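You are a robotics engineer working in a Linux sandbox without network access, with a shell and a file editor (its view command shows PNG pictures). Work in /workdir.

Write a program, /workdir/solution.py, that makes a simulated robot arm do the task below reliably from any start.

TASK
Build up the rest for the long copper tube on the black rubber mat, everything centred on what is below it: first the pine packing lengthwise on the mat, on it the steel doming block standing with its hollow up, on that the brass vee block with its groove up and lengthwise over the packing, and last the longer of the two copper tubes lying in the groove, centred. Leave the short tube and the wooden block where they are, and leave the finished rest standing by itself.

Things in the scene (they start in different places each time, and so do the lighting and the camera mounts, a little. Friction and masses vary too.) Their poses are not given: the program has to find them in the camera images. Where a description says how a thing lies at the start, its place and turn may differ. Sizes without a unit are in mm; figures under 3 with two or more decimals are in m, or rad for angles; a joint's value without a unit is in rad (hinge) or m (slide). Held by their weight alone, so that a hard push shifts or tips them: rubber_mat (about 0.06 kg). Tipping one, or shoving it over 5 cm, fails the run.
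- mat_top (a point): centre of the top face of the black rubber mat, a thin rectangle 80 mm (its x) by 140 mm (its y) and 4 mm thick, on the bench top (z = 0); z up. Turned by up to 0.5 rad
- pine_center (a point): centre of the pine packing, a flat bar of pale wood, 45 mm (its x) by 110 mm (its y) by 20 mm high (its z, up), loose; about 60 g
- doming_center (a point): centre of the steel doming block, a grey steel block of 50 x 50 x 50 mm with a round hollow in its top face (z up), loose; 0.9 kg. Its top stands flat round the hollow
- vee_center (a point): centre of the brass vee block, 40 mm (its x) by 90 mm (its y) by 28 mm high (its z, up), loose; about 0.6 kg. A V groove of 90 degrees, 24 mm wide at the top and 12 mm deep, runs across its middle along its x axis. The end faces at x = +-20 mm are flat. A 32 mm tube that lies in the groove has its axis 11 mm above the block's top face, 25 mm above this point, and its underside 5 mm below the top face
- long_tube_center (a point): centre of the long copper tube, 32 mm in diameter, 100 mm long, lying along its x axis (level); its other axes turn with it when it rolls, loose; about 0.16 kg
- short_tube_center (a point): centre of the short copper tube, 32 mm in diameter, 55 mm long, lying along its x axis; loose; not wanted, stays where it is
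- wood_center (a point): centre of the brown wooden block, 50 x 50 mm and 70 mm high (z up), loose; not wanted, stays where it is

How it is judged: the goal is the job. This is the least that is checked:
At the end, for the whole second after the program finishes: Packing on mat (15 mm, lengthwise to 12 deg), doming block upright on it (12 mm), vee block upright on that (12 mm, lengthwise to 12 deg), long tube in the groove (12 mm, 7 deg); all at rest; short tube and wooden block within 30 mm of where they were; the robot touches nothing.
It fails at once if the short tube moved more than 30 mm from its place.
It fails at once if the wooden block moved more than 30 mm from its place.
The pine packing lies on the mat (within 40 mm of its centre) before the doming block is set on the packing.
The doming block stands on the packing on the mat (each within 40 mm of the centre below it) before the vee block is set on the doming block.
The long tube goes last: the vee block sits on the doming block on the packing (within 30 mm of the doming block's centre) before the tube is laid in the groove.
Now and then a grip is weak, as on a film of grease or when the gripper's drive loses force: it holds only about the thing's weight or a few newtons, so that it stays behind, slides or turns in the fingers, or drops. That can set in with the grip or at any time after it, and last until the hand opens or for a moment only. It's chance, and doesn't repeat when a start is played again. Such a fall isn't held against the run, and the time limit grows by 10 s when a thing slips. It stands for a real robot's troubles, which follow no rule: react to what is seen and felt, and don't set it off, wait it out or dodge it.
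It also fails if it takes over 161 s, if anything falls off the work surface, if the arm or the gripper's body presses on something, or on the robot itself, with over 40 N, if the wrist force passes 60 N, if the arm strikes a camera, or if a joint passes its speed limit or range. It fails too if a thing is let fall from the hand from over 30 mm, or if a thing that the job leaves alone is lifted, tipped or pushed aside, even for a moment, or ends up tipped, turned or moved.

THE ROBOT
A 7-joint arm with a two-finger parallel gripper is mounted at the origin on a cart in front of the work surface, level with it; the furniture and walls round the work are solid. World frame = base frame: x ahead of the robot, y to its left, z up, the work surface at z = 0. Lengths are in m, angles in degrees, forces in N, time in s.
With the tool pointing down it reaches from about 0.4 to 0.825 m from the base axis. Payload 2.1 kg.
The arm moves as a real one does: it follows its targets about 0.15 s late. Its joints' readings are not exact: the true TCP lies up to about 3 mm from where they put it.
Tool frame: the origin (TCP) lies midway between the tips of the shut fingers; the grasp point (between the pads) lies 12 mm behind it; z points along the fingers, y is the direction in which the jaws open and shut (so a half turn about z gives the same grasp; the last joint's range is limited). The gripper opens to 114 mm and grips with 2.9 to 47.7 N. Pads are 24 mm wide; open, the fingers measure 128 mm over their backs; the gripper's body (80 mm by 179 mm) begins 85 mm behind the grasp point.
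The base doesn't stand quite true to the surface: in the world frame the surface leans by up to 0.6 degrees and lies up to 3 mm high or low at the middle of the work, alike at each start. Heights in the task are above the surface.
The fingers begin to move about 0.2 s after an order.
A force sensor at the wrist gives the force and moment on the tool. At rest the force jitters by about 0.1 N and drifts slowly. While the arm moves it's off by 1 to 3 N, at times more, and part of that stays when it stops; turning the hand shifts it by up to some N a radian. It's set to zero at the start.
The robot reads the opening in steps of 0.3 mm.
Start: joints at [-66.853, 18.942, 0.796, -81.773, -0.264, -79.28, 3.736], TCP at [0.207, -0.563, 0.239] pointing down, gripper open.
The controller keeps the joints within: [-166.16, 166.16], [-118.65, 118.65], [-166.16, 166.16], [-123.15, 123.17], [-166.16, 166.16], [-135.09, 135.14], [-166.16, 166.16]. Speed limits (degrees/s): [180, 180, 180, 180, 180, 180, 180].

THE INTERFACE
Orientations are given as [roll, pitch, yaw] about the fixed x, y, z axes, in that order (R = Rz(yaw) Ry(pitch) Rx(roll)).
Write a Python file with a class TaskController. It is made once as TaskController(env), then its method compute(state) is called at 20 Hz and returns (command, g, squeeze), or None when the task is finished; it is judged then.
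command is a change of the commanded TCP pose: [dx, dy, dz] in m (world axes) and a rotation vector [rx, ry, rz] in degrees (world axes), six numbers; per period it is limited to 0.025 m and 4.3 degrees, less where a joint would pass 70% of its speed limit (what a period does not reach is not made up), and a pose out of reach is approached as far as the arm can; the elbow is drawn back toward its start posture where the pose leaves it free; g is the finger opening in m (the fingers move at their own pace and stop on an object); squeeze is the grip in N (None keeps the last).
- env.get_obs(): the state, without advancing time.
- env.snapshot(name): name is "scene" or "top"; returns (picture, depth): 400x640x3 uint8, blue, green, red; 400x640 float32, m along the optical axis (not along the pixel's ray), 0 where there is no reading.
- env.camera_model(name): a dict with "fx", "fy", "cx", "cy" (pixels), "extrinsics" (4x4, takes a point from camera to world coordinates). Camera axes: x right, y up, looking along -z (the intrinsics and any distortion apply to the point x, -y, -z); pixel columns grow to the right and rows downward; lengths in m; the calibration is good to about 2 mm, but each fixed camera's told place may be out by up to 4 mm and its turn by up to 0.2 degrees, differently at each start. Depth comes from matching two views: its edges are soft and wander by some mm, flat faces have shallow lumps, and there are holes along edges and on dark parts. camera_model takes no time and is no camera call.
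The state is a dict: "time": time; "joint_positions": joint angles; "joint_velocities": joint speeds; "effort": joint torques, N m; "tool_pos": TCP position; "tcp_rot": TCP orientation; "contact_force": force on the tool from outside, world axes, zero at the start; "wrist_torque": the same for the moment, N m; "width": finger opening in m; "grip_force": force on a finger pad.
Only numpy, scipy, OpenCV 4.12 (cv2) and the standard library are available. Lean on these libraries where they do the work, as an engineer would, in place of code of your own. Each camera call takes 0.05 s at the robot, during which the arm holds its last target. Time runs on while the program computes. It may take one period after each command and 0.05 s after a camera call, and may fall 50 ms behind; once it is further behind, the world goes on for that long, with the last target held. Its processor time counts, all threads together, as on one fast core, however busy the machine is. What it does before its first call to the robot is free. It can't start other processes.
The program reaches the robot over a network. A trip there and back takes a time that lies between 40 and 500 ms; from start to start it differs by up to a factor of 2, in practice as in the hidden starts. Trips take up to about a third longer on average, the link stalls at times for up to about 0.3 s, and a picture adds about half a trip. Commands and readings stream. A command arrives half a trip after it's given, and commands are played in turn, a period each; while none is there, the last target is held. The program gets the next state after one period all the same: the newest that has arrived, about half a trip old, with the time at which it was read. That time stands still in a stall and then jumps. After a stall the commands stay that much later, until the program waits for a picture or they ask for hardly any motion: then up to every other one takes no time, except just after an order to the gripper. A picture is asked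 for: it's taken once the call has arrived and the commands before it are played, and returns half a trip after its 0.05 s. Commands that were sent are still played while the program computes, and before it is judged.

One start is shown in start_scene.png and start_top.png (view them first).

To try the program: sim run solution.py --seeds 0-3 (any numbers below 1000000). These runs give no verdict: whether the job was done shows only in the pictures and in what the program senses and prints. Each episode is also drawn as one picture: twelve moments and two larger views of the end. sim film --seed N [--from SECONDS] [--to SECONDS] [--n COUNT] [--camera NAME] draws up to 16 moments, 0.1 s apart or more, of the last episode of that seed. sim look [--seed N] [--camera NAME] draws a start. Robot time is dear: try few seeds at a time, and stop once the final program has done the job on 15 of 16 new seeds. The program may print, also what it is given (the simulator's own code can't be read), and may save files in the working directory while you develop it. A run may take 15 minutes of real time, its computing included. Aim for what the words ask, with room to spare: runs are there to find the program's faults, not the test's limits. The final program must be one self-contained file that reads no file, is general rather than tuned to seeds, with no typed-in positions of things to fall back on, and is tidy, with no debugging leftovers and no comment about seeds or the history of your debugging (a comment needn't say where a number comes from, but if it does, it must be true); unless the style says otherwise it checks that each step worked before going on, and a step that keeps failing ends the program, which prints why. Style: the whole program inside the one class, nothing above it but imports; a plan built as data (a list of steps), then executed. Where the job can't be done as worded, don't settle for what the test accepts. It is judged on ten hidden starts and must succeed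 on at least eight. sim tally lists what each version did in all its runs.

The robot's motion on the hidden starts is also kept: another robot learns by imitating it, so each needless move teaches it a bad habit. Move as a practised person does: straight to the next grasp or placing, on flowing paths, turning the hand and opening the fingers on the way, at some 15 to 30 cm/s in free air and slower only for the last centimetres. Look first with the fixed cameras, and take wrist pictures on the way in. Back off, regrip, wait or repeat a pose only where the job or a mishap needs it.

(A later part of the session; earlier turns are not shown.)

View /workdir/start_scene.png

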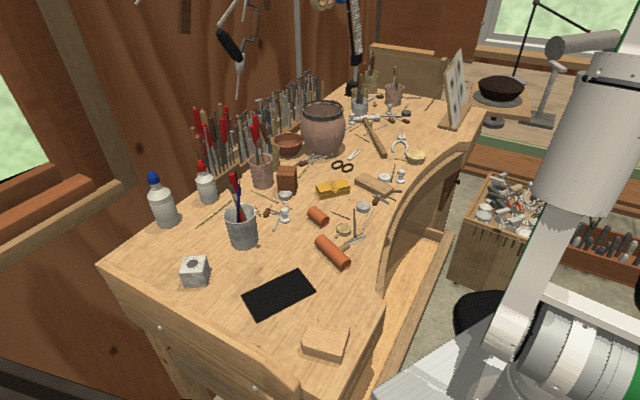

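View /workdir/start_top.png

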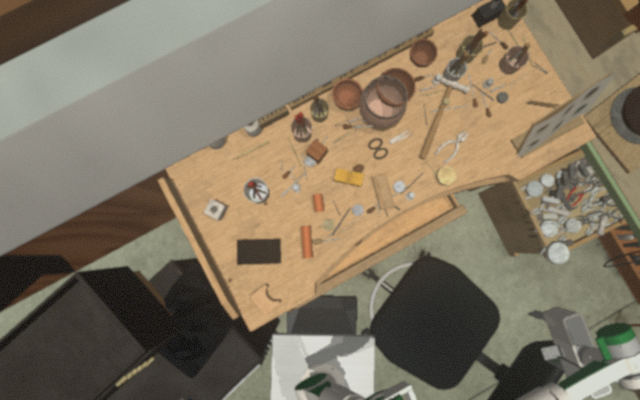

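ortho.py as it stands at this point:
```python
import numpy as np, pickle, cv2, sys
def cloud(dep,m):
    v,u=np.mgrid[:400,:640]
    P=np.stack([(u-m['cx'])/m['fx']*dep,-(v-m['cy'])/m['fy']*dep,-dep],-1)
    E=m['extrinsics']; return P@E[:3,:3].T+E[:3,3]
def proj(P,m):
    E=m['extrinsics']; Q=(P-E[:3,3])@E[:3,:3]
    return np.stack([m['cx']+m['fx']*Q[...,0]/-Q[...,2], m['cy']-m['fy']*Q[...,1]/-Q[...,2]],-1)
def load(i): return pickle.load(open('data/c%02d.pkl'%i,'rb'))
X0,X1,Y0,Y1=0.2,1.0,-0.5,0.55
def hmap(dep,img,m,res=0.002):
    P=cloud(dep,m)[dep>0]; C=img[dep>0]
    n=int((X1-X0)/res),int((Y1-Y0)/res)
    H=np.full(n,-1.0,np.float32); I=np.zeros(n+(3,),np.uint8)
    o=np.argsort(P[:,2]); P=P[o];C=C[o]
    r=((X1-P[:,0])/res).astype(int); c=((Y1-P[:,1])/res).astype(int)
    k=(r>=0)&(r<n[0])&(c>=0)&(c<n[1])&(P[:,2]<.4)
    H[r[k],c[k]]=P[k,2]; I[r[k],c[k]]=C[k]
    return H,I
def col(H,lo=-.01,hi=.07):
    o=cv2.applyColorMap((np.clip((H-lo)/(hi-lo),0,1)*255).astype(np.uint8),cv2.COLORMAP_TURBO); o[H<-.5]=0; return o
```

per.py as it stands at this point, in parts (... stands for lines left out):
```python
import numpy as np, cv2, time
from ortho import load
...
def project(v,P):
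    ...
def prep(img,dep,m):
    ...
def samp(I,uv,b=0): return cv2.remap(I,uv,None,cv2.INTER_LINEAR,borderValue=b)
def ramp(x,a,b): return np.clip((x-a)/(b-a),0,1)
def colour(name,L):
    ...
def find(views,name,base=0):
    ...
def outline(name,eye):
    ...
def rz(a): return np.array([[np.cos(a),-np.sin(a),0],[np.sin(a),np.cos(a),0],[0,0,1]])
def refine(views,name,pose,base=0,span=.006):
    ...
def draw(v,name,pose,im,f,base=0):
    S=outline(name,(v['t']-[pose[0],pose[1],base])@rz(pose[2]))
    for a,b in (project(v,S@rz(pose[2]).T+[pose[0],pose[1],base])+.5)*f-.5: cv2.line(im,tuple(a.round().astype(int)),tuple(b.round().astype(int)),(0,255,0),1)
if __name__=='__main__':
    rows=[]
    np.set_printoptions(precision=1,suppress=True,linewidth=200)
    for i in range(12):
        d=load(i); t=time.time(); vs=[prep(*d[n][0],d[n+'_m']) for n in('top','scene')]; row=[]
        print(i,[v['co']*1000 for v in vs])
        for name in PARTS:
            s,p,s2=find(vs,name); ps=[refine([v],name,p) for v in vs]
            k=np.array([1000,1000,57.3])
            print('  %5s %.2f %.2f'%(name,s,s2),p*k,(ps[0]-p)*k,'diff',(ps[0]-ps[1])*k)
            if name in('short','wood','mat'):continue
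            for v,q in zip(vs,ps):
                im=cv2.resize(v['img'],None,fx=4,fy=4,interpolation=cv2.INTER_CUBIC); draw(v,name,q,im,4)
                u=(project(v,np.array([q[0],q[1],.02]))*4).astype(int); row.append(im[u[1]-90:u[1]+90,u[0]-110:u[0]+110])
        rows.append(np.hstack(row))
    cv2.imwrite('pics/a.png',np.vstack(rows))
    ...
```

```bash
cd /workdir; cat > solution.py <<'E'
import itertools
from collections import deque
from types import SimpleNamespace

import cv2
import numpy as np
from scipy.spatial.transform import Rotation


class TaskController:
    """Stacks pine packing, doming block, vee block and long tube on the rubber mat.

    Things are found by matching their shape and colour in both fixed cameras. A Kalman filter
    holds their places together with the cameras' mounting errors, which it learns from seeing
    the parts that the arm has put down. The plan is a list of steps; a step that fails returns
    the reason, and the plan is then built anew from a fresh look at the bench.

    A hand pose is (x, y, z, yaw, tilt): the grasp point, the turn about the vertical and the
    lean about the jaw axis. A thing's x axis is its length. Units are m, rad, N and s.
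    """

    DT = 0.05
    CAMERAS = ("top", "scene")
    STACK = ("mat", "pine", "dome", "vee", "tube")
    LEFT_ALONE = ("short_tube", "wood")
    SIZE = {"mat": (0.140, 0.080, 0.004), "pine": (0.110, 0.045, 0.020),
            "dome": (0.050, 0.050, 0.050), "vee": (0.090, 0.040, 0.028),
            "tube": (0.100, 0.032, 0.032), "short_tube": (0.055, 0.032, 0.032),
            "wood": (0.050, 0.050, 0.070)}
    # level: underside above the bench in the finished rest; tips: fingertips above the underside
    PART = {"pine": SimpleNamespace(level=0.004, tips=0.005, squeeze=20.0, weight=0.6),
            "dome": SimpleNamespace(level=0.024, tips=0.022, squeeze=47.0, weight=8.8),
            "vee": SimpleNamespace(level=0.074, tips=0.005, squeeze=47.0, weight=5.9),
            "tube": SimpleNamespace(level=0.097, tips=0.009, squeeze=25.0, weight=1.6)}
    MAX_FAULTS = 5              # per part
    OFF_CENTRE = 0.008          # most that a finished layer may be out
    OFF_ANGLE = np.radians(5)

    START_TCP = (0.207, -0.563, 0.239)      # the controller's first target
    BENCH = (0.0085, 0.004, -0.0013)        # z = a x + b y + c, calibrated by touch
    PAD = 0.012                             # grasp point behind the fingertips
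    GAP = 0.028                             # opening beyond a part's width
    SPEED, ACCEL, TURN_RATE = 0.27, 0.6, 1.2
    MAP_CORNER, MAP_CELL, MAP_SHAPE = np.array([0.1, -0.7]), 0.004, (220, 330)

    def __init__(self, env):
        self.env = env
        self.script = None
        self.state = None
        self.stale = 0                      # periods since the last new reading
        self.fz = deque(maxlen=12)
        self.hand = None                    # commanded hand pose
        self.sent = None                    # commanded TCP position and orientation
        self.opening, self.squeeze = 0.114, 20.0
        self.grasp = None
        self.held = None
        self.plan = []
        self.layer = 1                      # index in STACK of the part being worked on
        self.clutter = self.edge_distance = None
        self.yaw, self.base, self.home = {}, dict.fromkeys(self.SIZE, 0.0), {}
        # Filter state: shift and turn of each camera, then x and y of each thing.
        self.slot = {name: slice(12 + 2 * i, 14 + 2 * i) for i, name in enumerate(self.SIZE)}
        sigma = ([0.0025] * 3 + [0.0017] * 3) * 2 + [1.0] * (2 * len(self.SIZE))
        self.mean, self.cov = np.zeros(len(sigma)), np.diag(np.square(sigma))

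    # ------------------------------------------------------------------ plan and execution

    def build_plan(self, first, in_the_way=()):
        """Steps that clear parts off the mat, then build the rest from layer `first` up."""
        plan = []
        for name in in_the_way:
            plan += [("reach", name, "home"), ("grip", name), ("carry", name),
                     ("set_down", name), ("release", name)]
        for layer in range(first, len(self.STACK)):
            name = self.STACK[layer]
            plan += [("reach", name, "stack"), ("grip", name)]
            if layer > first:
                plan += [("check", self.STACK[layer - 1])]
            plan += [("carry", name), ("set_down", name), ("release", name)]
        if plan:
            plan += [("withdraw", "tube"), ("check", "tube")]
        return plan

    def execute(self):
        self.plan = [("survey", "mat")] + self.build_plan(1)
        faults = dict.fromkeys(self.STACK, 0)
        while self.plan:
            action, name, *args = self.plan.pop(0)
            fault = yield from getattr(self, action)(name, *args)
            if not fault:
                continue
            print(f"{self.state['time']:.1f} s: {action} {name}: {fault}")
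            faults[name] += 1
            if faults[name] > self.MAX_FAULTS:
                print(f"Stopped: '{action} {name}' keeps failing ({fault}).")
                return
            if action == "survey":
                self.plan.insert(0, (action, name))
            elif action == "resurvey":
                self.plan = [("stand_aside", name), ("resurvey", name)]
            else:
                self.plan = [("let_go", name), ("resurvey", name)]
        print(f"{self.state['time']:.1f} s: the rest is built.")

    def compute(self, state):
        fresh = self.state is None or state["time"] > self.state["time"]
        self.stale = 0 if fresh else self.stale + 1
        self.state = state
        if fresh:
            self.fz.append(state["contact_force"][2])
        if self.script is None:
            self.hand = np.r_[self.START_TCP, np.radians(state["tcp_rot"][2]), 0.0]
            self.hand[2] += self.PAD
            self.sent = self.tcp(self.hand)
            self.script = self.execute()
        try:
            next(self.script)
        except StopIteration:
            return None
        position, rotation = self.tcp(self.hand)
        turn = (rotation * self.sent[1].inv()).as_rotvec(degrees=True)
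        command = np.r_[position - self.sent[0], turn]
        self.sent = position, rotation
        return command, self.opening, self.squeeze

    # ------------------------------------------------------------------ steps

    def survey(self, _):
        """Find everything on the bench and map what the hand has to clear."""
        views = self.look()
        for name in self.SIZE:
            if not self.find(views, name) and name in self.STACK:
                yield
                return f"cannot find the {name}"
        self.home = {name: np.r_[self.xy(name), self.yaw[name]] for name in self.PART}
        self.map_clutter(views)

    def reach(self, name, destination):
        """Bring the open fingers down around a part."""
        self.grasp = self.choose_grasp(name, destination)
        path = self.route(self.grasp.pick, slow_zone=0.008, slow_speed=0.05)
        start, rest_force = self.hand[:2].copy(), None
        for self.hand in path:
            if np.linalg.norm(self.hand[:2] - start) > 0.015 or self.opening < self.grasp.opening \
                    and self.hand[2] > path[0][2] + 0.03:
                self.opening = self.grasp.opening
            yield
            if self.hand[2] > self.grasp.pick[2] + 0.03 or rest_force is None:
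                rest_force = np.median(self.fz)
            elif self.fz[-1] > rest_force + 10:
                self.hand = self.hand + [0, 0, 0.02, 0, 0]
                return "the fingers ran into something"

    def grip(self, name):
        """Close on a part; the layer below is photographed while the fingers move."""
        self.opening, self.squeeze = 0.0, self.PART[name].squeeze
        yield from self.wait(0.1)
        if self.plan[0][0] == "check":
            self.grasp.views = self.look()
        width = self.SIZE[name][1]
        for _ in range(30):
            yield
            if abs(self.state["width"] - width) < 0.003 \
                    and self.state["grip_force"] > 0.7 * self.squeeze:
                self.grasp.width = self.state["width"]
                self.held = name
                return None
        return (f"no firm grip ({self.state['width'] * 1000:.0f} mm, "
                f"{self.state['grip_force']:.0f} N)")

    def check(self, name):
        """Confirm in the pictures that a layer stands centred on the one below."""
        views = self.grasp.views or self.look()
        self.grasp.views = None
        yield from ()
        if not self.find(views, name, self.PART[name].level, near=self.xy(name), moved=False):
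            return "it is not on the stack"
        return self.misplacement(name)

    def carry(self, name):
        """Take the part to just above its place."""
        grasp = self.grasp
        target = self.home[name][:2] if grasp.destination == "home" else self.xy(self.below(name))
        # Closing centres the part between the jaws; what it is off along the pads stays.
        pads = self.rot_z(grasp.pick[3])[:2, 0]
        grasp.transfer = self.rot_z(grasp.place[3] - grasp.pick[3])[:2, :2] @ np.outer(pads, pads)
        grasp.place[:2] = target - grasp.transfer @ (self.xy(name) - grasp.pick[:2])
        path = self.route(grasp.place + [0, 0, 0.001, 0, 0], slow_zone=0.016, slow_speed=0.02)
        grasp.free_force = None
        for i, self.hand in enumerate(path):
            yield
            if self.lost():
                yield from self.brake(path[i:])
                return "it slipped out of the fingers"
            arriving = np.linalg.norm(self.hand[:2] - grasp.place[:2]) < 0.003 and i > 15
            if arriving and self.hand[2] < grasp.place[2] + 0.016:
                break
        grasp.free_force = np.median(self.fz)

    def set_down(self, name):
        """Lower the part until the wrist feels that it is carried from below."""
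        grasp = self.grasp
        while self.fz[-1] < grasp.free_force + 3.0 + 0.2 * self.PART[name].weight:
            above = self.hand[2] - grasp.place[2]
            if self.lost():
                return "it slipped out of the fingers"
            if above < -0.010:
                return "nothing is felt underneath"
            if self.stale < 2:
                speed = np.interp(above, [0.0, 0.004], [0.005, 0.02])
                self.hand = self.hand - [0, 0, speed * self.DT, 0, 0]
            yield
        felt_at = self.state["tool_pos"][2] - self.sent[0][2] + self.hand[2]
        self.hand = np.r_[self.hand[:2], max(self.hand[2], felt_at - 0.001), self.hand[3:]]
        yield

    def release(self, name):
        grasp, slot = self.grasp, self.slot[name]
        self.opening, self.held = self.SIZE[name][1] + self.GAP, None
        step = np.eye(len(self.mean))
        step[slot, slot] = grasp.transfer
        self.mean[slot] = grasp.place[:2] + grasp.transfer @ (self.mean[slot] - grasp.pick[:2])
        self.cov = step @ self.cov @ step.T
        self.cov[slot, slot] += np.eye(2) * 0.0012 ** 2
        self.yaw[name] += grasp.place[3] - grasp.pick[3]
        self.base[name] = self.PART[name].level if grasp.destination == "stack" else 0.0
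        if grasp.destination == "stack":
            self.layer = min(self.STACK.index(name) + 1, len(self.STACK) - 1)
        yield from self.wait(0.35)

    def withdraw(self, _):
        """Lift the open hand straight off."""
        start = self.hand
        for height in self.profile(0.08, 0.2):
            self.hand = start + [0, 0, height, 0, 0]
            yield
        yield from self.wait(0.1)

    def let_go(self, name):
        """After a mishap: open the fingers and rise clear of whatever lies between them."""
        self.opening, self.held = max(self.state["width"], self.SIZE[name][1]) + self.GAP, None
        self.opening = min(self.opening, 0.114)
        yield from self.wait(0.4)
        start = self.hand
        for height in self.profile(max(self.clear_height(start[None])[0] - start[2], 0.0), 0.2):
            self.hand = start + [0, 0, height, 0, 0]
            yield

    def stand_aside(self, _):
        """Take the hand out of the cameras' way, to the right of the work."""
        for self.hand in self.route(np.array([0.40, -0.30, 0.20, self.nearest_yaw(-0.6), 0.0])):
            yield

    def resurvey(self, _):
        """See how much of the rest stands and where the other parts lie, then plan from there."""
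        yield from self.wait(0.2)
        views = self.look()
        self.find(views, "mat", near=self.xy("mat"))
        standing = 0
        for layer in range(self.layer, 0, -1):
            name = self.STACK[layer]
            if self.find(views, name, self.PART[name].level, near=self.xy(self.below(name))):
                standing = layer
                break
        if standing == 2:
            self.find(views, "pine", self.PART["pine"].level, near=self.xy("mat"))
        for name in self.STACK[standing + 1:]:
            if not any(self.find(views, name, base) for base in (0.0, 0.02)):
                return f"cannot find the {name}"
        first = next((layer for layer in range(1, standing + 1)
                      if self.misplacement(self.STACK[layer])), standing + 1)
        in_the_way = [name for name in self.STACK[:first:-1]
                      if np.linalg.norm(self.xy(name) - self.xy("mat")) < 0.08]
        self.layer = max(self.layer if in_the_way else 0, min(first, len(self.STACK) - 1))
        self.plan = self.build_plan(first, in_the_way)

    def wait(self, seconds):
        for _ in range(round(seconds / self.DT)):
            yield

    def brake(self, path):
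        """Come to a smooth stop along the path ahead."""
        for index in np.cumsum(np.linspace(1, 0, 8)):
            self.hand = np.array([np.interp(index, range(len(path)), axis) for axis in path.T])
            yield

    def lost(self):
        return self.state["width"] < self.grasp.width - 0.005

    def below(self, name):
        return self.STACK[self.STACK.index(name) - 1]

    def wanted_yaw(self, name):
        if name == "tube":
            return self.yaw["vee"] + np.pi / 2
        return self.yaw["mat" if name == "pine" else "pine"]

    def misplacement(self, name):
        offset = np.linalg.norm(self.xy(name) - self.xy(self.below(name)))
        angle = 0.0 if name == "dome" else abs(self.wrap(self.yaw[name] - self.wanted_yaw(name)))
        print(f"{name}: {offset * 1000:.1f} mm and {np.degrees(angle):.1f} deg from its place")
        if offset > self.OFF_CENTRE or angle > self.OFF_ANGLE:
            return "it is out of place"
        return None

    # ------------------------------------------------------------------ motion

    def choose_grasp(self, name, destination):
        """The grasp that turns the hand least and keeps it clear at both ends."""
        part, opening = self.PART[name], self.SIZE[name][1] + self.GAP
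        if destination == "home":
            target, target_yaw, level = self.home[name][:2], self.home[name][2], 0.0
        else:
            target, target_yaw = self.xy(self.below(name)), self.wanted_yaw(name)
            level = part.level
        heights = self.obstacles(without=name)
        near, far = self.grow(heights, 0.006), self.grow(heights, 0.02)
        fingers, body = self.finger_points(opening), self.body_points()

        def options(xy, yaw, base, tilt):
            grip_height = part.tips + self.PAD * (np.cos(tilt) + abs(np.sin(tilt)))
            period = np.pi / 2 if name == "dome" else np.pi
            bearing = np.arctan2(xy[1], xy[0])
            for hand_yaw in bearing + self.wrap(yaw - bearing, period) + period * np.arange(-2, 3):
                if abs(hand_yaw - bearing) < np.radians(150):
                    pose = np.r_[xy, self.bench(xy) + base + grip_height, hand_yaw, tilt]
                    overlap = [max(self.lowest(pose[None], points, grid)[0] + gap - pose[2], 0.0)
                               for points, grid, gap in ((body, near, 0.005), (body, far, 0.005),
                                                         (fingers, near, -0.02))]
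                    yield pose, np.minimum(overlap, 0.03) @ [300, 50, 40] + 3 * abs(tilt)

        def cost(pair):
            (pick, pick_cost), (place, place_cost) = pair
            return (pick_cost + place_cost + 0.7 * abs(pick[3] - self.hand[3])
                    + abs(place[3] - pick[3])
                    + 0.2 * abs(place[3] - np.arctan2(place[1], place[0])))

        pairs = [pair for tilt in np.radians([0, 12, -12, 24, -24]) for pair in itertools.product(
            options(self.xy(name), self.yaw[name], self.base[name], tilt),
            options(target, target_yaw, level, tilt))]
        (pick, _), (place, _) = min(pairs, key=cost)
        return SimpleNamespace(pick=pick, place=place, opening=opening, destination=destination,
                               views=None)

    def route(self, goal, slow_zone=0.0, slow_speed=0.0):
        """Hand poses, one a period: a rise, a traverse and a descent that flow into each other."""
        start, share = self.hand, np.linspace(0, 1, 41)
        chord = goal[:2] - start[:2]
        sideways = np.array([-chord[1], chord[0]]) / max(np.linalg.norm(chord), 0.1)
        heights = self.grow(self.obstacles(without=self.held), 0.016)
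        best = None
        for bulge in (0.0, 0.025, -0.025, 0.05, -0.05, 0.08, -0.08, 0.11, -0.11):
            poses = start + np.outer(share, goal - start)
            poses[:, :2] += np.outer(4 * bulge * share * (1 - share), sideways)
            floor = self.clear_height(poses, heights)
            length = np.linalg.norm(np.diff(poses[:, :2], axis=0), axis=1).sum()
            cruise = max(floor.max(), start[2], goal[2])
            too_close = np.maximum(0.4 - np.linalg.norm(poses[:, :2], axis=1), 0).mean()
            cost = length + 2.5 * cruise + 0.2 * abs(bulge) + 10 * too_close
            if self.held:
                cost += length * self.drop_risk(poses[:, :2]).mean()
            if best is None or cost < best[0]:
                best = cost, poses, floor, length, cruise
        _, poses, floor, length, cruise = best

        span = max(length, abs(goal - start)[3:].max() * self.SPEED / self.TURN_RATE, 1e-4)
        across = self.profile(span, self.SPEED) / span
        flat = np.stack([np.interp(across, share, axis) for axis in poses.T], axis=1)
        moving = (across * span > 0.002) & ((1 - across) * span > 0.002)
        floor = np.where(moving, np.interp(across, share, floor), -1.0)
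        cruise += 0.01
        rise = self.profile(cruise - start[2], 0.22)
        descent = self.profile(cruise - goal[2], 0.2, slow_zone, slow_speed)

        def delayed(values, delay, ticks):
            return values[np.clip(ticks - delay, 0, len(values) - 1)]

        ticks = np.arange(len(across))
        set_off = next(d for d in itertools.count()
                       if (start[2] + delayed(rise, -d, ticks) >= floor).all())
        height = start[2] + delayed(rise, -set_off, ticks)
        earliest = max(len(across) - len(descent), -set_off)
        come_down = set_off + next(d for d in itertools.count(earliest)
                                   if (height - delayed(descent, d, ticks) >= floor).all())
        ticks = np.arange(max(come_down + len(descent), set_off + len(across), len(rise)))
        path = delayed(flat, set_off, ticks)
        path[:, 2] = start[2] + delayed(rise, 0, ticks) - delayed(descent, come_down, ticks)
        return path

    def profile(self, distance, speed, slow_zone=0.0, slow_speed=0.0):
        """Distance covered, period by period, with gentle ends and an optional slow last stretch."""
        s = np.linspace(0, max(distance, 1e-6), 200)
        middle = (s[1:] + s[:-1]) / 2
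        left = s[-1] - middle
        limit = np.sqrt(slow_speed ** 2 + 2 * self.ACCEL * np.maximum(left - slow_zone, 0))
        v = np.minimum(np.minimum(limit, speed), np.sqrt(2 * self.ACCEL * np.minimum(middle, left)))
        t = np.r_[0, np.cumsum(np.diff(s) / v)]
        covered = np.interp(np.arange(-3 * self.DT, t[-1] + 4 * self.DT, self.DT), t, s)
        return np.convolve(covered, np.array([1, 2, 2, 1]) / 6, "valid")

    def clear_height(self, poses, heights=None):
        """Lowest z at which the hand, and what it holds, passes safely at each pose."""
        if heights is None:
            heights = self.grow(self.obstacles(without=self.held), 0.016)
        opening = max(self.opening, self.grasp.opening)
        tips = self.box_points((0.012, opening / 2 + 0.007, 0), (0, 0, self.PAD))
        floor = self.lowest(poses, np.r_[tips, self.body_points()], heights) + 0.015
        if self.held:
            size = np.array(self.SIZE[self.held])
            sole = self.box_points((size[0] / 2, size[1] / 2, 0),
                                   (0, 0, self.PAD + self.PART[self.held].tips))
            floor = np.maximum(floor, self.lowest(poses * [1, 1, 1, 1, 0], sole, heights) + 0.025)
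        return floor

    def lowest(self, poses, points, heights):
        """For each pose, the z at which one of the hand's points would touch the height map."""
        offsets = points @ self.orientation(poses).as_matrix().transpose(0, 2, 1)
        under = heights[self.cell(poses[:, None, :2] + offsets[..., :2])]
        return (under - offsets[..., 2]).max(axis=1) + self.bench(poses[:, :2])

    def drop_risk(self, xy):
        """How bad a fall would be at each place: near the bench's edge or a thing left alone."""
        risk = 2.0 * self.ramp(self.edge_distance[self.cell(xy)], 0.07, 0.0)
        for name in self.LEFT_ALONE:
            if name in self.yaw:
                risk += 2.0 * self.ramp(np.linalg.norm(xy - self.xy(name), axis=1), 0.10, 0.04)
        return risk

    def finger_points(self, opening):
        return np.concatenate([self.box_points((0.012, 0.004, 0),
                                               (0, side * (opening / 2 + 0.004), self.PAD))
                               for side in (-1, 1)])

    def body_points(self):
        """The gripper's housing and the bracket on its -x side, relative to the grasp point."""
        return np.concatenate(
            [self.box_points((0.025, 0.09, 0), (0, 0, z)) for z in (-0.085, -0.135, -0.185)]
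            + [self.box_points((0.016, 0.016, 0), (-0.041, 0, -0.085))])

    def box_points(self, half, centre):
        axes = [np.linspace(-h, h, int(np.ceil(2 * h / 0.013)) + 1) for h in half]
        return np.stack(np.meshgrid(*axes), axis=-1).reshape(-1, 3) + centre

    def orientation(self, pose):
        angles = np.stack([np.full_like(pose[..., 3], np.pi), pose[..., 4], pose[..., 3]], axis=-1)
        return Rotation.from_euler("xyz", angles)

    def tcp(self, pose):
        rotation = self.orientation(pose)
        return pose[:3] + rotation.apply([0, 0, self.PAD]), rotation

    def nearest_yaw(self, bearing):
        return np.clip(self.hand[3], bearing - 2.0, bearing + 2.0)

    # ------------------------------------------------------------------ obstacle map

    def map_clutter(self, views):
        """Heights of everything but the four parts, and the distance to the bench's edge."""
        heights = np.full(self.MAP_SHAPE, -1.0, np.float32)
        kernel = np.ones((3, 3), np.uint8)
        for view, other in zip(views, views[::-1]):
            depth = view.depth
            spread = cv2.dilate(depth, kernel) - cv2.erode(np.where(depth > 0, depth, 9), kernel)
            keep = (depth > 0) & (spread < 0.04) & (view.height > -0.015) & (view.height < 0.4)
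            points, height = view.points[keep], view.height[keep]
            # Stray points along depth edges are those that the other camera sees through.
            column, row = np.round(self.project(other, points)).astype(int).T
            seen = np.pad(cv2.erode(other.depth, kernel, iterations=2), 1)[
                np.clip(row + 1, 0, depth.shape[0] + 1), np.clip(column + 1, 0, depth.shape[1] + 1)]
            keep = seen < (other.eye - points) @ other.axes[:, 2] + 0.025
            keep &= np.linalg.norm(points[:, :2] - self.hand[:2], axis=1) > 0.2
            keep &= np.linalg.norm(points[:, :2], axis=1) > 0.25
            np.maximum.at(heights, self.cell(points[keep, :2]), height[keep])
        bench = cv2.morphologyEx((heights > -1).astype(np.uint8), cv2.MORPH_CLOSE, np.ones((9, 9)))
        self.edge_distance = cv2.distanceTransform(bench, cv2.DIST_L2, 3) * self.MAP_CELL
        heights[[0, -1]] = heights[:, [0, -1]] = 0
        for name in self.PART:
            heights[self.footprint(name, 0.012) & (heights < self.SIZE[name][2] + 0.015)] = 0
        self.clutter = np.maximum(heights, 0)

    def obstacles(self, without):
        heights = self.clutter.copy()
        for name in self.PART:
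            if name != without:
                top = self.base[name] + self.SIZE[name][2]
                heights[self.footprint(name, 0.0) & (heights < top)] = top
        return heights

    def footprint(self, name, margin):
        half = np.array(self.SIZE[name][:2]) / 2 + margin
        corners = half * [[1, 1], [1, -1], [-1, -1], [-1, 1]] @ self.rot_z(self.yaw[name])[:2, :2].T
        polygon = np.stack(self.cell(corners + self.xy(name))[::-1], axis=1).astype(np.int32)
        return cv2.fillConvexPoly(np.zeros(self.MAP_SHAPE, np.uint8), polygon, 1) > 0

    def grow(self, heights, radius):
        size = 2 * round(radius / self.MAP_CELL) + 1
        return cv2.dilate(heights, cv2.getStructuringElement(cv2.MORPH_ELLIPSE, (size, size)))

    def cell(self, xy):
        index = np.round((xy - self.MAP_CORNER) / self.MAP_CELL).astype(int)
        return tuple(np.moveaxis(np.clip(index, 0, np.array(self.MAP_SHAPE) - 1), -1, 0))

    def bench(self, xy):
        return xy @ self.BENCH[:2] + self.BENCH[2]

    # ------------------------------------------------------------------ vision

    def look(self):
        pictures = [self.env.snapshot(camera) for camera in self.CAMERAS]
        return [self.make_view(index, *picture) for index, picture in enumerate(pictures)]

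    def make_view(self, index, picture, depth):
        """Per pixel: world point, height above the bench, log colour relative to the bench's."""
        model = self.env.camera_model(self.CAMERAS[index])
        extrinsics = np.asarray(model["extrinsics"], np.float32)
        axes, eye = extrinsics[:3, :3], extrinsics[:3, 3]
        row, column = np.indices(depth.shape, np.float32)
        points = cv2.transform(cv2.merge([(column - float(model["cx"])) / float(model["fx"]) * depth,
                                          (float(model["cy"]) - row) / float(model["fy"]) * depth,
                                          -depth]), extrinsics[:3])
        colour = np.log(cv2.GaussianBlur(picture.astype(np.float32), (0, 0), 0.7) + 8)
        sparse = points[::3, ::3]
        radius = np.hypot(sparse[..., 0], sparse[..., 1])
        on_bench = (abs(sparse[..., 2]) < 0.025) & (radius > 0.3) & (radius < 0.85)
        x, y, z = sparse[on_bench].T
        design, plane = np.c_[x, y, np.ones_like(x)], np.array([0, 0, np.median(z)])
        for tolerance in (0.012, 0.007, 0.005, 0.005):
            inliers = abs(z - design @ plane) < tolerance
            plane = np.linalg.lstsq(design[inliers], z[inliers], rcond=None)[0]
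        height = cv2.transform(points, np.array([[-plane[0], -plane[1], 1, -plane[2]]]))
        height[depth == 0] = 1.0
        return SimpleNamespace(index=index, model=model, axes=axes, eye=eye, depth=depth,
                               points=points, height=cv2.medianBlur(height, 3),
                               colour=colour - np.median(colour[::3, ::3][on_bench], axis=0))

    def find(self, views, name, base=0.0, near=None, moved=True):
        """Look for a thing whose underside is `base` above the bench; update its pose if seen."""
        pose, witnesses = self.match_shape(views, name, base, near)
        if not witnesses:
            return False
        slot, yaws = self.slot[name], []
        for view in witnesses:
            middle = np.r_[pose[:2], base + self.SIZE[name][2] / 2]
            jacobian = self.camera_jacobian(view, middle)
            guess = pose + np.r_[0.5 * jacobian @ self.mean, 0]
            fit = self.fit_edges(view, name, base, guess)
            yaws.append(fit[2])
            jacobian[:, slot] = np.eye(2)
            noise = np.eye(2) * (0.0025 if name == "pine" and view.index == 0 else 0.001) ** 2
            surprise = fit[:2] - jacobian @ self.mean
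            spread = jacobian @ self.cov @ jacobian.T + noise
            if view is witnesses[0] and (moved or surprise @ np.linalg.solve(spread, surprise) > 12):
                self.cov[slot], self.cov[:, slot] = 0, 0
                self.cov[slot, slot] = np.eye(2)
                spread = jacobian @ self.cov @ jacobian.T + noise
            gain = self.cov @ jacobian.T @ np.linalg.inv(spread)
            self.mean += gain @ surprise
            self.cov -= gain @ spread @ gain.T
        self.yaw[name] = np.average(yaws, weights=[1 + view.index for view in witnesses])
        self.base[name] = base
        return True

    def camera_jacobian(self, view, point):
        """How the filter's camera errors shift the place at which a point is seen."""
        ray = point - view.eye
        jacobian = np.zeros((2, len(self.mean)))
        jacobian[:, 6 * view.index:6 * view.index + 6] = (
            np.c_[np.eye(2), -ray[:2] / ray[2]] @ np.c_[np.eye(3), np.cross(np.eye(3), ray).T])
        return jacobian

    def match_shape(self, views, name, base, near):
        """Slide the thing's outline over the plane of its top. Returns (x, y, yaw) of the best
        match and the views that see the thing well there."""
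        length, width, height = self.SIZE[name]
        top, cell = base + (0.7 * height if "tube" in name else height), 0.003
        low, high = ((0.2, -0.5), (0.86, 0.55)) if near is None else (near - 0.13, near + 0.13)
        grid = np.stack(np.meshgrid(np.arange(low[0], high[0], cell),
                                    np.arange(low[1], high[1], cell), indexing="ij"), axis=-1)
        plane = np.dstack([grid, self.bench(grid) + top])
        tolerance = 0.014 if name == "pine" else 0.024
        evidence, visible = [], []
        for view in views:
            pixels = self.project(view, plane)
            error = self.sample(view.height, pixels, 1.0) - top
            evidence.append(self.ramp(abs(error), tolerance, 0.4 * tolerance)
                            * self.colour_match(name, self.sample(view.colour, pixels)))
            visible.append((error < tolerance).astype(np.float32))
        allowed = True if near is None else np.linalg.norm(grid - near, axis=-1) < 0.04
        total, seen = sum(evidence), sum(visible)
        reach = int((np.hypot(length, width) / 2 + 0.015) / cell)
        u, v = np.mgrid[-reach:reach + 1, -reach:reach + 1] * cell
        best = None
        for yaw in np.radians(np.arange(0, 90 if length == width else 180, 10)):
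            outside = np.maximum(abs(u * np.cos(yaw) + v * np.sin(yaw)) - length / 2,
                                 abs(v * np.cos(yaw) - u * np.sin(yaw)) - width / 2)
            inside = self.ramp(outside, 0.001, -0.002)
            rim = self.ramp(outside, 0.001, 0.004) * self.ramp(outside, 0.013, 0.010)
            inside, rim = inside / inside.sum(), rim / rim.sum()
            score = cv2.filter2D(total, -1, inside - 1.5 * rim) * allowed
            index = np.unravel_index(score.argmax(), score.shape)
            if best is None or score[index] > best[0]:
                best = score[index], index, yaw, inside, rim
        _, index, yaw, inside, rim = best

        def weigh(image, kernel):
            window = cv2.getRectSubPix(image, kernel.shape, (float(index[1]), float(index[0])))
            return float((window * kernel).sum())

        shown = weigh(seen, inside)
        quality = weigh(total, inside - 1.5 * rim) / max(shown, 0.5)
        witnesses = [view for view, found, clear in zip(views, evidence, visible)
                     if weigh(found, inside) > 0.3 and weigh(clear, inside) > 0.5]
        least = 0.2 if name == "wood" else 0.48
        return np.r_[grid[index], yaw], witnesses if quality > least else []

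    def colour_match(self, name, colour):
        blue, green, red = cv2.split(colour)
        redness, yellowness = red - green, green - blue
        if name == "mat":
            return self.ramp(red, -0.5, -0.8)
        if name == "pine":
            return (self.ramp(abs(redness), 0.14, 0.08) * self.ramp(abs(yellowness), 0.2, 0.12)
                    * self.ramp(green, -0.7, -0.5))
        if name == "dome":
            return self.ramp(red - blue, -0.15, -0.3)
        if name == "vee":
            return self.ramp(yellowness, 0.15, 0.35) * self.ramp(redness, 0.25, 0.15)
        if name == "wood":
            return self.ramp(redness, 0.12, 0.25) * self.ramp(red, -0.1, -0.25)
        return self.ramp(redness, 0.12, 0.25) * self.ramp(red, -0.6, -0.4)

    def fit_edges(self, view, name, base, pose):
        """Refine (x, y, yaw) so that the thing's edges lie on the picture's colour steps."""
        origin = np.r_[pose[:2], self.bench(pose[:2]) + base]
        turn = self.rot_z(pose[2])
        edges = self.visible_edges(name, (view.eye - origin) @ turn)
        along = np.diff(self.project(view, edges @ turn.T + origin), axis=1)[:, 0]
        lengths = np.linalg.norm(along, axis=1) + 1e-6
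        per_edge = 6
        normals = np.repeat(along[:, ::-1] * np.float32([1, -1]) / lengths[:, None], per_edge, axis=0)
        shares = (np.arange(per_edge)[:, None] + 0.5) / per_edge
        x, y, z = (edges[:, :1] + shares * np.diff(edges, axis=1)).reshape(-1, 3).T
        offsets = np.array(list(itertools.product(np.linspace(-1, 1, 7), repeat=3)))
        for span in (0.006, 0.002, 0.0007):
            trials = pose + span * offsets * [1, 1, 2 / self.SIZE[name][0]]
            cos, sin = np.cos(trials[:, 2:]), np.sin(trials[:, 2:])
            pixels = self.project(view, np.stack(np.broadcast_arrays(
                trials[:, :1] + cos * x - sin * y, trials[:, 1:2] + sin * x + cos * y,
                origin[2] + z), axis=-1))
            step = self.sample(view.colour, pixels + normals) - self.sample(view.colour, pixels - normals)
            step = step.reshape(len(trials), -1, per_edge, 3).mean(axis=2)
            brightness = step.mean(axis=-1, keepdims=True)
            contrast = np.linalg.norm(2.5 * (step - brightness) + brightness, axis=-1)
            pose = trials[(np.sqrt(contrast + 0.01) @ lengths).argmax()]
        return pose

    def visible_edges(self, name, eye):
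        """Pairs of end points, in the thing's frame, of the edges seen from `eye`."""
        half = np.array(self.SIZE[name]) / 2
        centre = np.array([0, 0, half[2]])
        eye, edges = eye - centre, []
        if "tube" in name:
            facing = np.arctan2(eye[2], eye[1])

            def on_wall(x, angle):
                return np.array([x, half[1] * np.cos(angle), half[2] * np.sin(angle)])

            for x in (-half[0], half[0]):
                arc = facing + np.pi * (np.linspace(-0.5, 0.5, 5) + (x * eye[0] > 0))
                edges += [(on_wall(x, a), on_wall(x, b)) for a, b in zip(arc, arc[1:])]
                edges += [(on_wall(x, a), on_wall(0, a)) for a in (arc[0], arc[-1])]
        else:
            for axis, signs in itertools.product(range(3), itertools.product((-1, 1), repeat=2)):
                middle = np.insert(signs, axis, 0) * half
                faces_seen = np.count_nonzero(np.sign(middle) * eye > half)
                if faces_seen == 1 or faces_seen == 2 and name != "mat":
                    arm = np.eye(3)[axis] * half
                    edges += [(middle - arm, middle), (middle, middle + arm)]
        return np.array(edges) + centre

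    def project(self, view, points):
        x, y, z = np.moveaxis((points - view.eye) @ view.axes, -1, 0)
        model = view.model
        return np.stack([model["cx"] - model["fx"] * x / z,
                         model["cy"] + model["fy"] * y / z], axis=-1).astype(np.float32)

    def sample(self, image, pixels, outside=0.0):
        return cv2.remap(image, pixels, None, cv2.INTER_LINEAR, borderValue=outside)

    # ------------------------------------------------------------------ small helpers

    def xy(self, name):
        return self.mean[self.slot[name]].copy()

    @staticmethod
    def ramp(value, zero_at, one_at):
        return np.clip((value - zero_at) / (one_at - zero_at), 0, 1)

    @staticmethod
    def wrap(angle, period=np.pi):
        return (angle + period / 2) % period - period / 2

    @staticmethod
    def rot_z(angle):
        return Rotation.from_euler("z", angle).as_matrix()
E
cat > off.py <<'E'
import sys,time,numpy as np,cv2
from ortho import load,col
from solution import TaskController as T
np.set_printoptions(precision=3,suppress=True,linewidth=200)
class Env:
    def __init__(s,d): s.d=d
    def snapshot(s,n): return s.d[n][0]
    def camera_model(s,n): return s.d[n+'_m']
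ims=[]
for i in range(12):
    d=load(i); c=T(Env(d)); c.state=d['st']; c.hand=np.r_[.207,-.563,.251,-1.215,0]
    t=time.process_time(); print(i,list(c.survey('mat')),'cpu %.2f'%(time.process_time()-t), [n for n in c.SIZE if n not in c.yaw])
    im=cv2.resize(col(c.obstacles(None),0,.22),None,fx=3,fy=3,interpolation=0)
    for n in c.PART:
        t=time.process_time(); g=c.grasp=c.choose_grasp(n,'stack'); p=c.route(g.pick,.008,.05); t=time.process_time()-t; c.hand=p[-1]; c.held=n; c.opening=0
        H=c.obstacles(n); cl=[max([r for r in (0,.004,.008,.012,.016,.02,.028) if c.lowest(q[None],c.body_points(),c.grow(H,r))[0]<q[2]] or [-1]) for q in (g.pick,g.place)]
        q=c.route(g.place,.016,.02); c.hand=q[-1]; c.held=None
        g.transfer=np.eye(2); list(c.release(n))
        print('  ',n,g.pick,g.place[3:],'T %.1f %.1f zmax %.3f %.3f cpu %.2f'%(len(p)*.05,len(q)*.05,p[:,2].max(),q[:,2].max(),t),cl,'vmax %.2f %.1f'%(max(np.linalg.norm(np.diff(x[:,:3],axis=0),axis=1).max() for x in(p,q))*20,max(abs(np.diff(x[:,3])).max() for x in(p,q))*57.3))
        for x,k in((p,(200,200,200)),(q,(0,0,255))): cv2.polylines(im,[((x[:,1::-1]-c.MAP_CORNER[::-1])/.004*3).astype(np.int32)],False,k,1)
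    ims.append(im[::-1,::-1][40:520,100:700])
cv2.imwrite('pics/a.png',np.vstack([np.hstack(ims[k*3:k*3+3]) for k in range(4)]))
E
OMP_NUM_THREADS=1 OPENBLAS_NUM_THREADS=1 python3 off.py
```

View /workdir/pics/a.png

```text
0 [] cpu 0.63 ['wood']
   pine [ 0.542 -0.026  0.02  -1.542  0.   ] [-2.062  0.   ] T 3.3 2.7 zmax 0.261 0.078 cpu 0.01 [0.028, 0.028] vmax 0.34 2.0
   dome [ 0.539 -0.195  0.037 -2.404  0.   ] [-2.062  0.   ] T 2.7 3.2 zmax 0.090 0.109 cpu 0.02 [0.028, 0.028] vmax 0.27 0.7
   vee [0.591 0.392 0.022 0.14  0.   ] [1.08 0.  ] T 3.2 2.9 zmax 0.114 0.129 cpu 0.01 [0.028, 0.028] vmax 0.28 3.4
   tube [ 0.67  -0.137  0.025  1.208  0.   ] [-0.491  0.   ] T 2.8 3.3 zmax 0.142 0.161 cpu 0.01 [0.028, 0.028] vmax 0.31 3.4
1 [] cpu 0.64 []
   pine [ 0.675  0.014  0.021 -0.228  0.   ] [-1.124  0.   ] T 3.7 3.2 zmax 0.261 0.134 cpu 0.01 [0.028, 0.028] vmax 0.34 2.0
   dome [ 0.44  -0.075  0.036 -0.795  0.   ] [-1.124  0.   ] T 2.5 3.1 zmax 0.089 0.107 cpu 0.01 [0.028, 0.028] vmax 0.27 0.9
   vee [ 0.655 -0.267  0.02  -1.935  0.   ] [-1.124  0.   ] T 3.5 3.9 zmax 0.114 0.129 cpu 0.01 [0.028, 0.028] vmax 0.27 1.1
   tube [ 0.56   0.334  0.026 -1.538  0.   ] [0.446 0.   ] T 2.1 3.5 zmax 0.143 0.162 cpu 0.01 [0.028, 0.028] vmax 0.28 3.4
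2 [] cpu 0.63 []
   pine [ 0.573  0.348  0.022 -0.597  0.   ] [-1.489  0.   ] T 4.6 2.8 zmax 0.261 0.071 cpu 0.01 [0.028, 0.028] vmax 0.34 2.9
   dome [ 0.453 -0.027  0.036 -1.645  0.   ] [-1.489  0.   ] T 2.1 2.6 zmax 0.090 0.096 cpu 0.01 [0.028, 0.028] vmax 0.27 0.6
   vee [0.662 0.046 0.022 0.135 0.   ] [1.652 0.   ] T 2.7 3.1 zmax 0.114 0.137 cpu 0.01 [0.028, 0.028] vmax 0.23 3.4
   tube [ 0.555 -0.079  0.024  0.698  0.   ] [0.082 0.   ] T 2.3 3.1 zmax 0.142 0.161 cpu 0.01 [0.028, 0.028] vmax 0.31 2.9
3 [] cpu 0.64 []
   pine [ 0.636  0.005  0.021 -1.197  0.   ] [-1.978  0.   ] T 3.9 3.2 zmax 0.261 0.106 cpu 0.01 [0.028, 0.028] vmax 0.34 2.0
   dome [ 0.498  0.059  0.037 -0.938  0.   ] [-0.407  0.   ] T 2.2 2.5 zmax 0.090 0.096 cpu 0.02 [0.028, 0.028] vmax 0.27 3.4
   vee [ 0.575 -0.091  0.02  -1.021  0.   ] [-1.978  0.   ] T 2.7 3.1 zmax 0.114 0.129 cpu 0.01 [0.028, 0.028] vmax 0.27 2.2
   tube [0.549 0.381 0.026 0.308 0.   ] [-0.407  0.   ] T 3.2 2.5 zmax 0.143 0.162 cpu 0.01 [0.028, 0.028] vmax 0.31 3.4
4 [] cpu 0.68 []
   pine [ 0.609 -0.209  0.02  -2.226  0.   ] [-1.994  0.   ] T 3.0 3.5 zmax 0.261 0.091 cpu 0.01 [0.028, 0.028] vmax 0.34 1.5
   dome [ 0.663  0.008  0.038 -1.225  0.   ] [-0.423  0.   ] T 2.3 3.2 zmax 0.091 0.102 cpu 0.01 [0.028, 0.028] vmax 0.28 2.4
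   vee [ 0.519 -0.04   0.02   1.116  0.   ] [1.148 0.   ] T 2.7 2.6 zmax 0.114 0.129 cpu 0.01 [0.028, 0.028] vmax 0.26 3.4
   tube [ 0.483  0.32   0.025 -0.384  0.   ] [-0.423  0.   ] T 2.7 2.6 zmax 0.143 0.162 cpu 0.01 [0.028, 0.028] vmax 0.29 3.4
5 [] cpu 0.65 []
   pine [ 0.531 -0.056  0.02   0.257  0.   ] [1.446 0.   ] T 3.2 2.9 zmax 0.261 0.081 cpu 0.01 [0.028, 0.028] vmax 0.34 3.4
   dome [0.587 0.335 0.039 2.16  0.   ] [1.446 0.   ] T 2.4 2.9 zmax 0.092 0.100 cpu 0.01 [0.028, 0.028] vmax 0.26 2.1
   vee [ 0.637 -0.218  0.02  -0.423  0.   ] [-1.696  0.   ] T 3.0 3.3 zmax 0.114 0.129 cpu 0.01 [0.028, 0.028] vmax 0.27 3.4
   tube [ 0.702  0.068  0.028 -0.838 -0.209] [-0.125 -0.209] T 2.4 3.0 zmax 0.144 0.162 cpu 0.01 [0.02, 0.028] vmax 0.27 2.6
6 [] cpu 0.65 []
   pine [ 0.615 -0.207  0.02  -1.081  0.   ] [-1.79  0.  ] T 3.0 3.9 zmax 0.261 0.105 cpu 0.01 [0.028, 0.02] vmax 0.34 1.1
   dome [ 0.435 -0.068  0.036 -2.266  0.   ] [-1.79  0.  ] T 2.6 3.0 zmax 0.089 0.097 cpu 0.02 [0.028, 0.02] vmax 0.27 1.1
   vee [ 0.604  0.336  0.022 -0.896  0.   ] [-1.79  0.  ] T 2.1 2.6 zmax 0.115 0.130 cpu 0.01 [0.028, 0.028] vmax 0.23 3.4
   tube [ 0.635 -0.029  0.025 -1.366  0.   ] [-0.219  0.   ] T 2.6 3.1 zmax 0.143 0.162 cpu 0.01 [0.028, 0.028] vmax 0.30 2.8
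7 [] cpu 0.62 []
   pine [ 0.587  0.365  0.022 -0.933  0.   ] [-1.857  0.   ] T 4.7 2.7 zmax 0.261 0.070 cpu 0.01 [0.028, 0.028] vmax 0.34 3.4
   dome [ 0.543 -0.15   0.037 -1.435  0.   ] [-1.857  0.   ] T 3.0 3.5 zmax 0.090 0.100 cpu 0.02 [0.028, 0.028] vmax 0.27 0.8
   vee [ 0.44   0.086  0.02  -0.061  0.   ] [1.285 0.   ] T 2.9 3.0 zmax 0.114 0.129 cpu 0.01 [0.028, 0.028] vmax 0.22 3.4
   tube [ 0.598 -0.333  0.023  1.364  0.   ] [-0.286  0.   ] T 3.7 4.3 zmax 0.142 0.161 cpu 0.01 [0.028, 0.028] vmax 0.28 2.1
8 [] cpu 0.63 []
   pine [ 0.66  -0.277  0.02  -2.26   0.   ] [-1.286  0.   ] T 3.0 4.2 zmax 0.261 0.090 cpu 0.01 [0.028, 0.028] vmax 0.34 1.5
   dome [ 0.552  0.366  0.039 -1.249  0.   ] [-1.286  0.   ] T 1.9 2.3 zmax 0.092 0.097 cpu 0.01 [0.028, 0.028] vmax 0.25 0.2
   vee [ 0.566 -0.05   0.02  -0.781  0.   ] [-1.286  0.   ] T 2.7 3.2 zmax 0.115 0.130 cpu 0.01 [0.028, 0.028] vmax 0.28 1.1
   tube [0.428 0.06  0.024 1.062 0.   ] [0.285 0.   ] T 3.3 2.7 zmax 0.143 0.162 cpu 0.01 [0.028, 0.028] vmax 0.31 3.4
9 [] cpu 0.61 []
   pine [ 0.583 -0.209  0.02  -0.008  0.   ] [1.214 0.   ] T 3.0 3.2 zmax 0.261 0.087 cpu 0.01 [0.028, 0.028] vmax 0.34 2.6
   dome [ 0.427 -0.064  0.036  1.949  0.   ] [1.214 0.   ] T 2.1 2.6 zmax 0.089 0.112 cpu 0.02 [0.028, 0.028] vmax 0.27 2.9
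   vee [0.557 0.373 0.022 2.768 0.   ] [1.214 0.   ] T 2.7 3.1 zmax 0.114 0.130 cpu 0.01 [0.028, 0.028] vmax 0.24 3.4
   tube [ 0.613 -0.091  0.025  2.118  0.   ] [2.785 0.   ] T 2.4 3.0 zmax 0.142 0.162 cpu 0.01 [0.028, 0.028] vmax 0.33 2.6
10 [] cpu 0.66 []
   pine [ 0.611 -0.078  0.021 -1.878  0.   ] [-1.301  0.   ] T 3.3 3.4 zmax 0.261 0.087 cpu 0.01 [0.028, 0.028] vmax 0.34 1.1
   dome [0.675 0.055 0.039 0.175 0.   ] [0.27 0.  ] T 2.7 3.5 zmax 0.092 0.116 cpu 0.02 [0.028, 0.028] vmax 0.28 3.2
   vee [0.601 0.356 0.022 0.775 0.   ] [1.84 0.  ] T 2.3 2.7 zmax 0.114 0.130 cpu 0.01 [0.028, 0.028] vmax 0.27 3.4
   tube [ 0.49   0.038  0.024 -0.536  0.   ] [0.27 0.  ] T 3.4 2.7 zmax 0.142 0.161 cpu 0.01 [0.028, 0.028] vmax 0.30 3.4
11 [] cpu 0.65 []
   pine [ 0.642 -0.079  0.021 -1.544  0.   ] [-2.036  0.   ] T 3.4 3.6 zmax 0.261 0.105 cpu 0.01 [0.028, 0.028] vmax 0.34 0.8
   dome [ 0.437  0.04   0.037 -1.228  0.   ] [-0.465  0.   ] T 2.1 2.6 zmax 0.090 0.108 cpu 0.02 [0.028, 0.028] vmax 0.27 3.1
   vee [ 0.602  0.373  0.022 -1.518  0.   ] [-2.036  0.   ] T 2.2 2.6 zmax 0.115 0.130 cpu 0.01 [0.02, 0.028] vmax 0.28 3.4
   tube [ 0.671 -0.221  0.025 -0.015  0.   ] [-0.465  0.   ] T 3.3 4.0 zmax 0.142 0.161 cpu 0.01 [0.028, 0.028] vmax 0.30 3.0
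```

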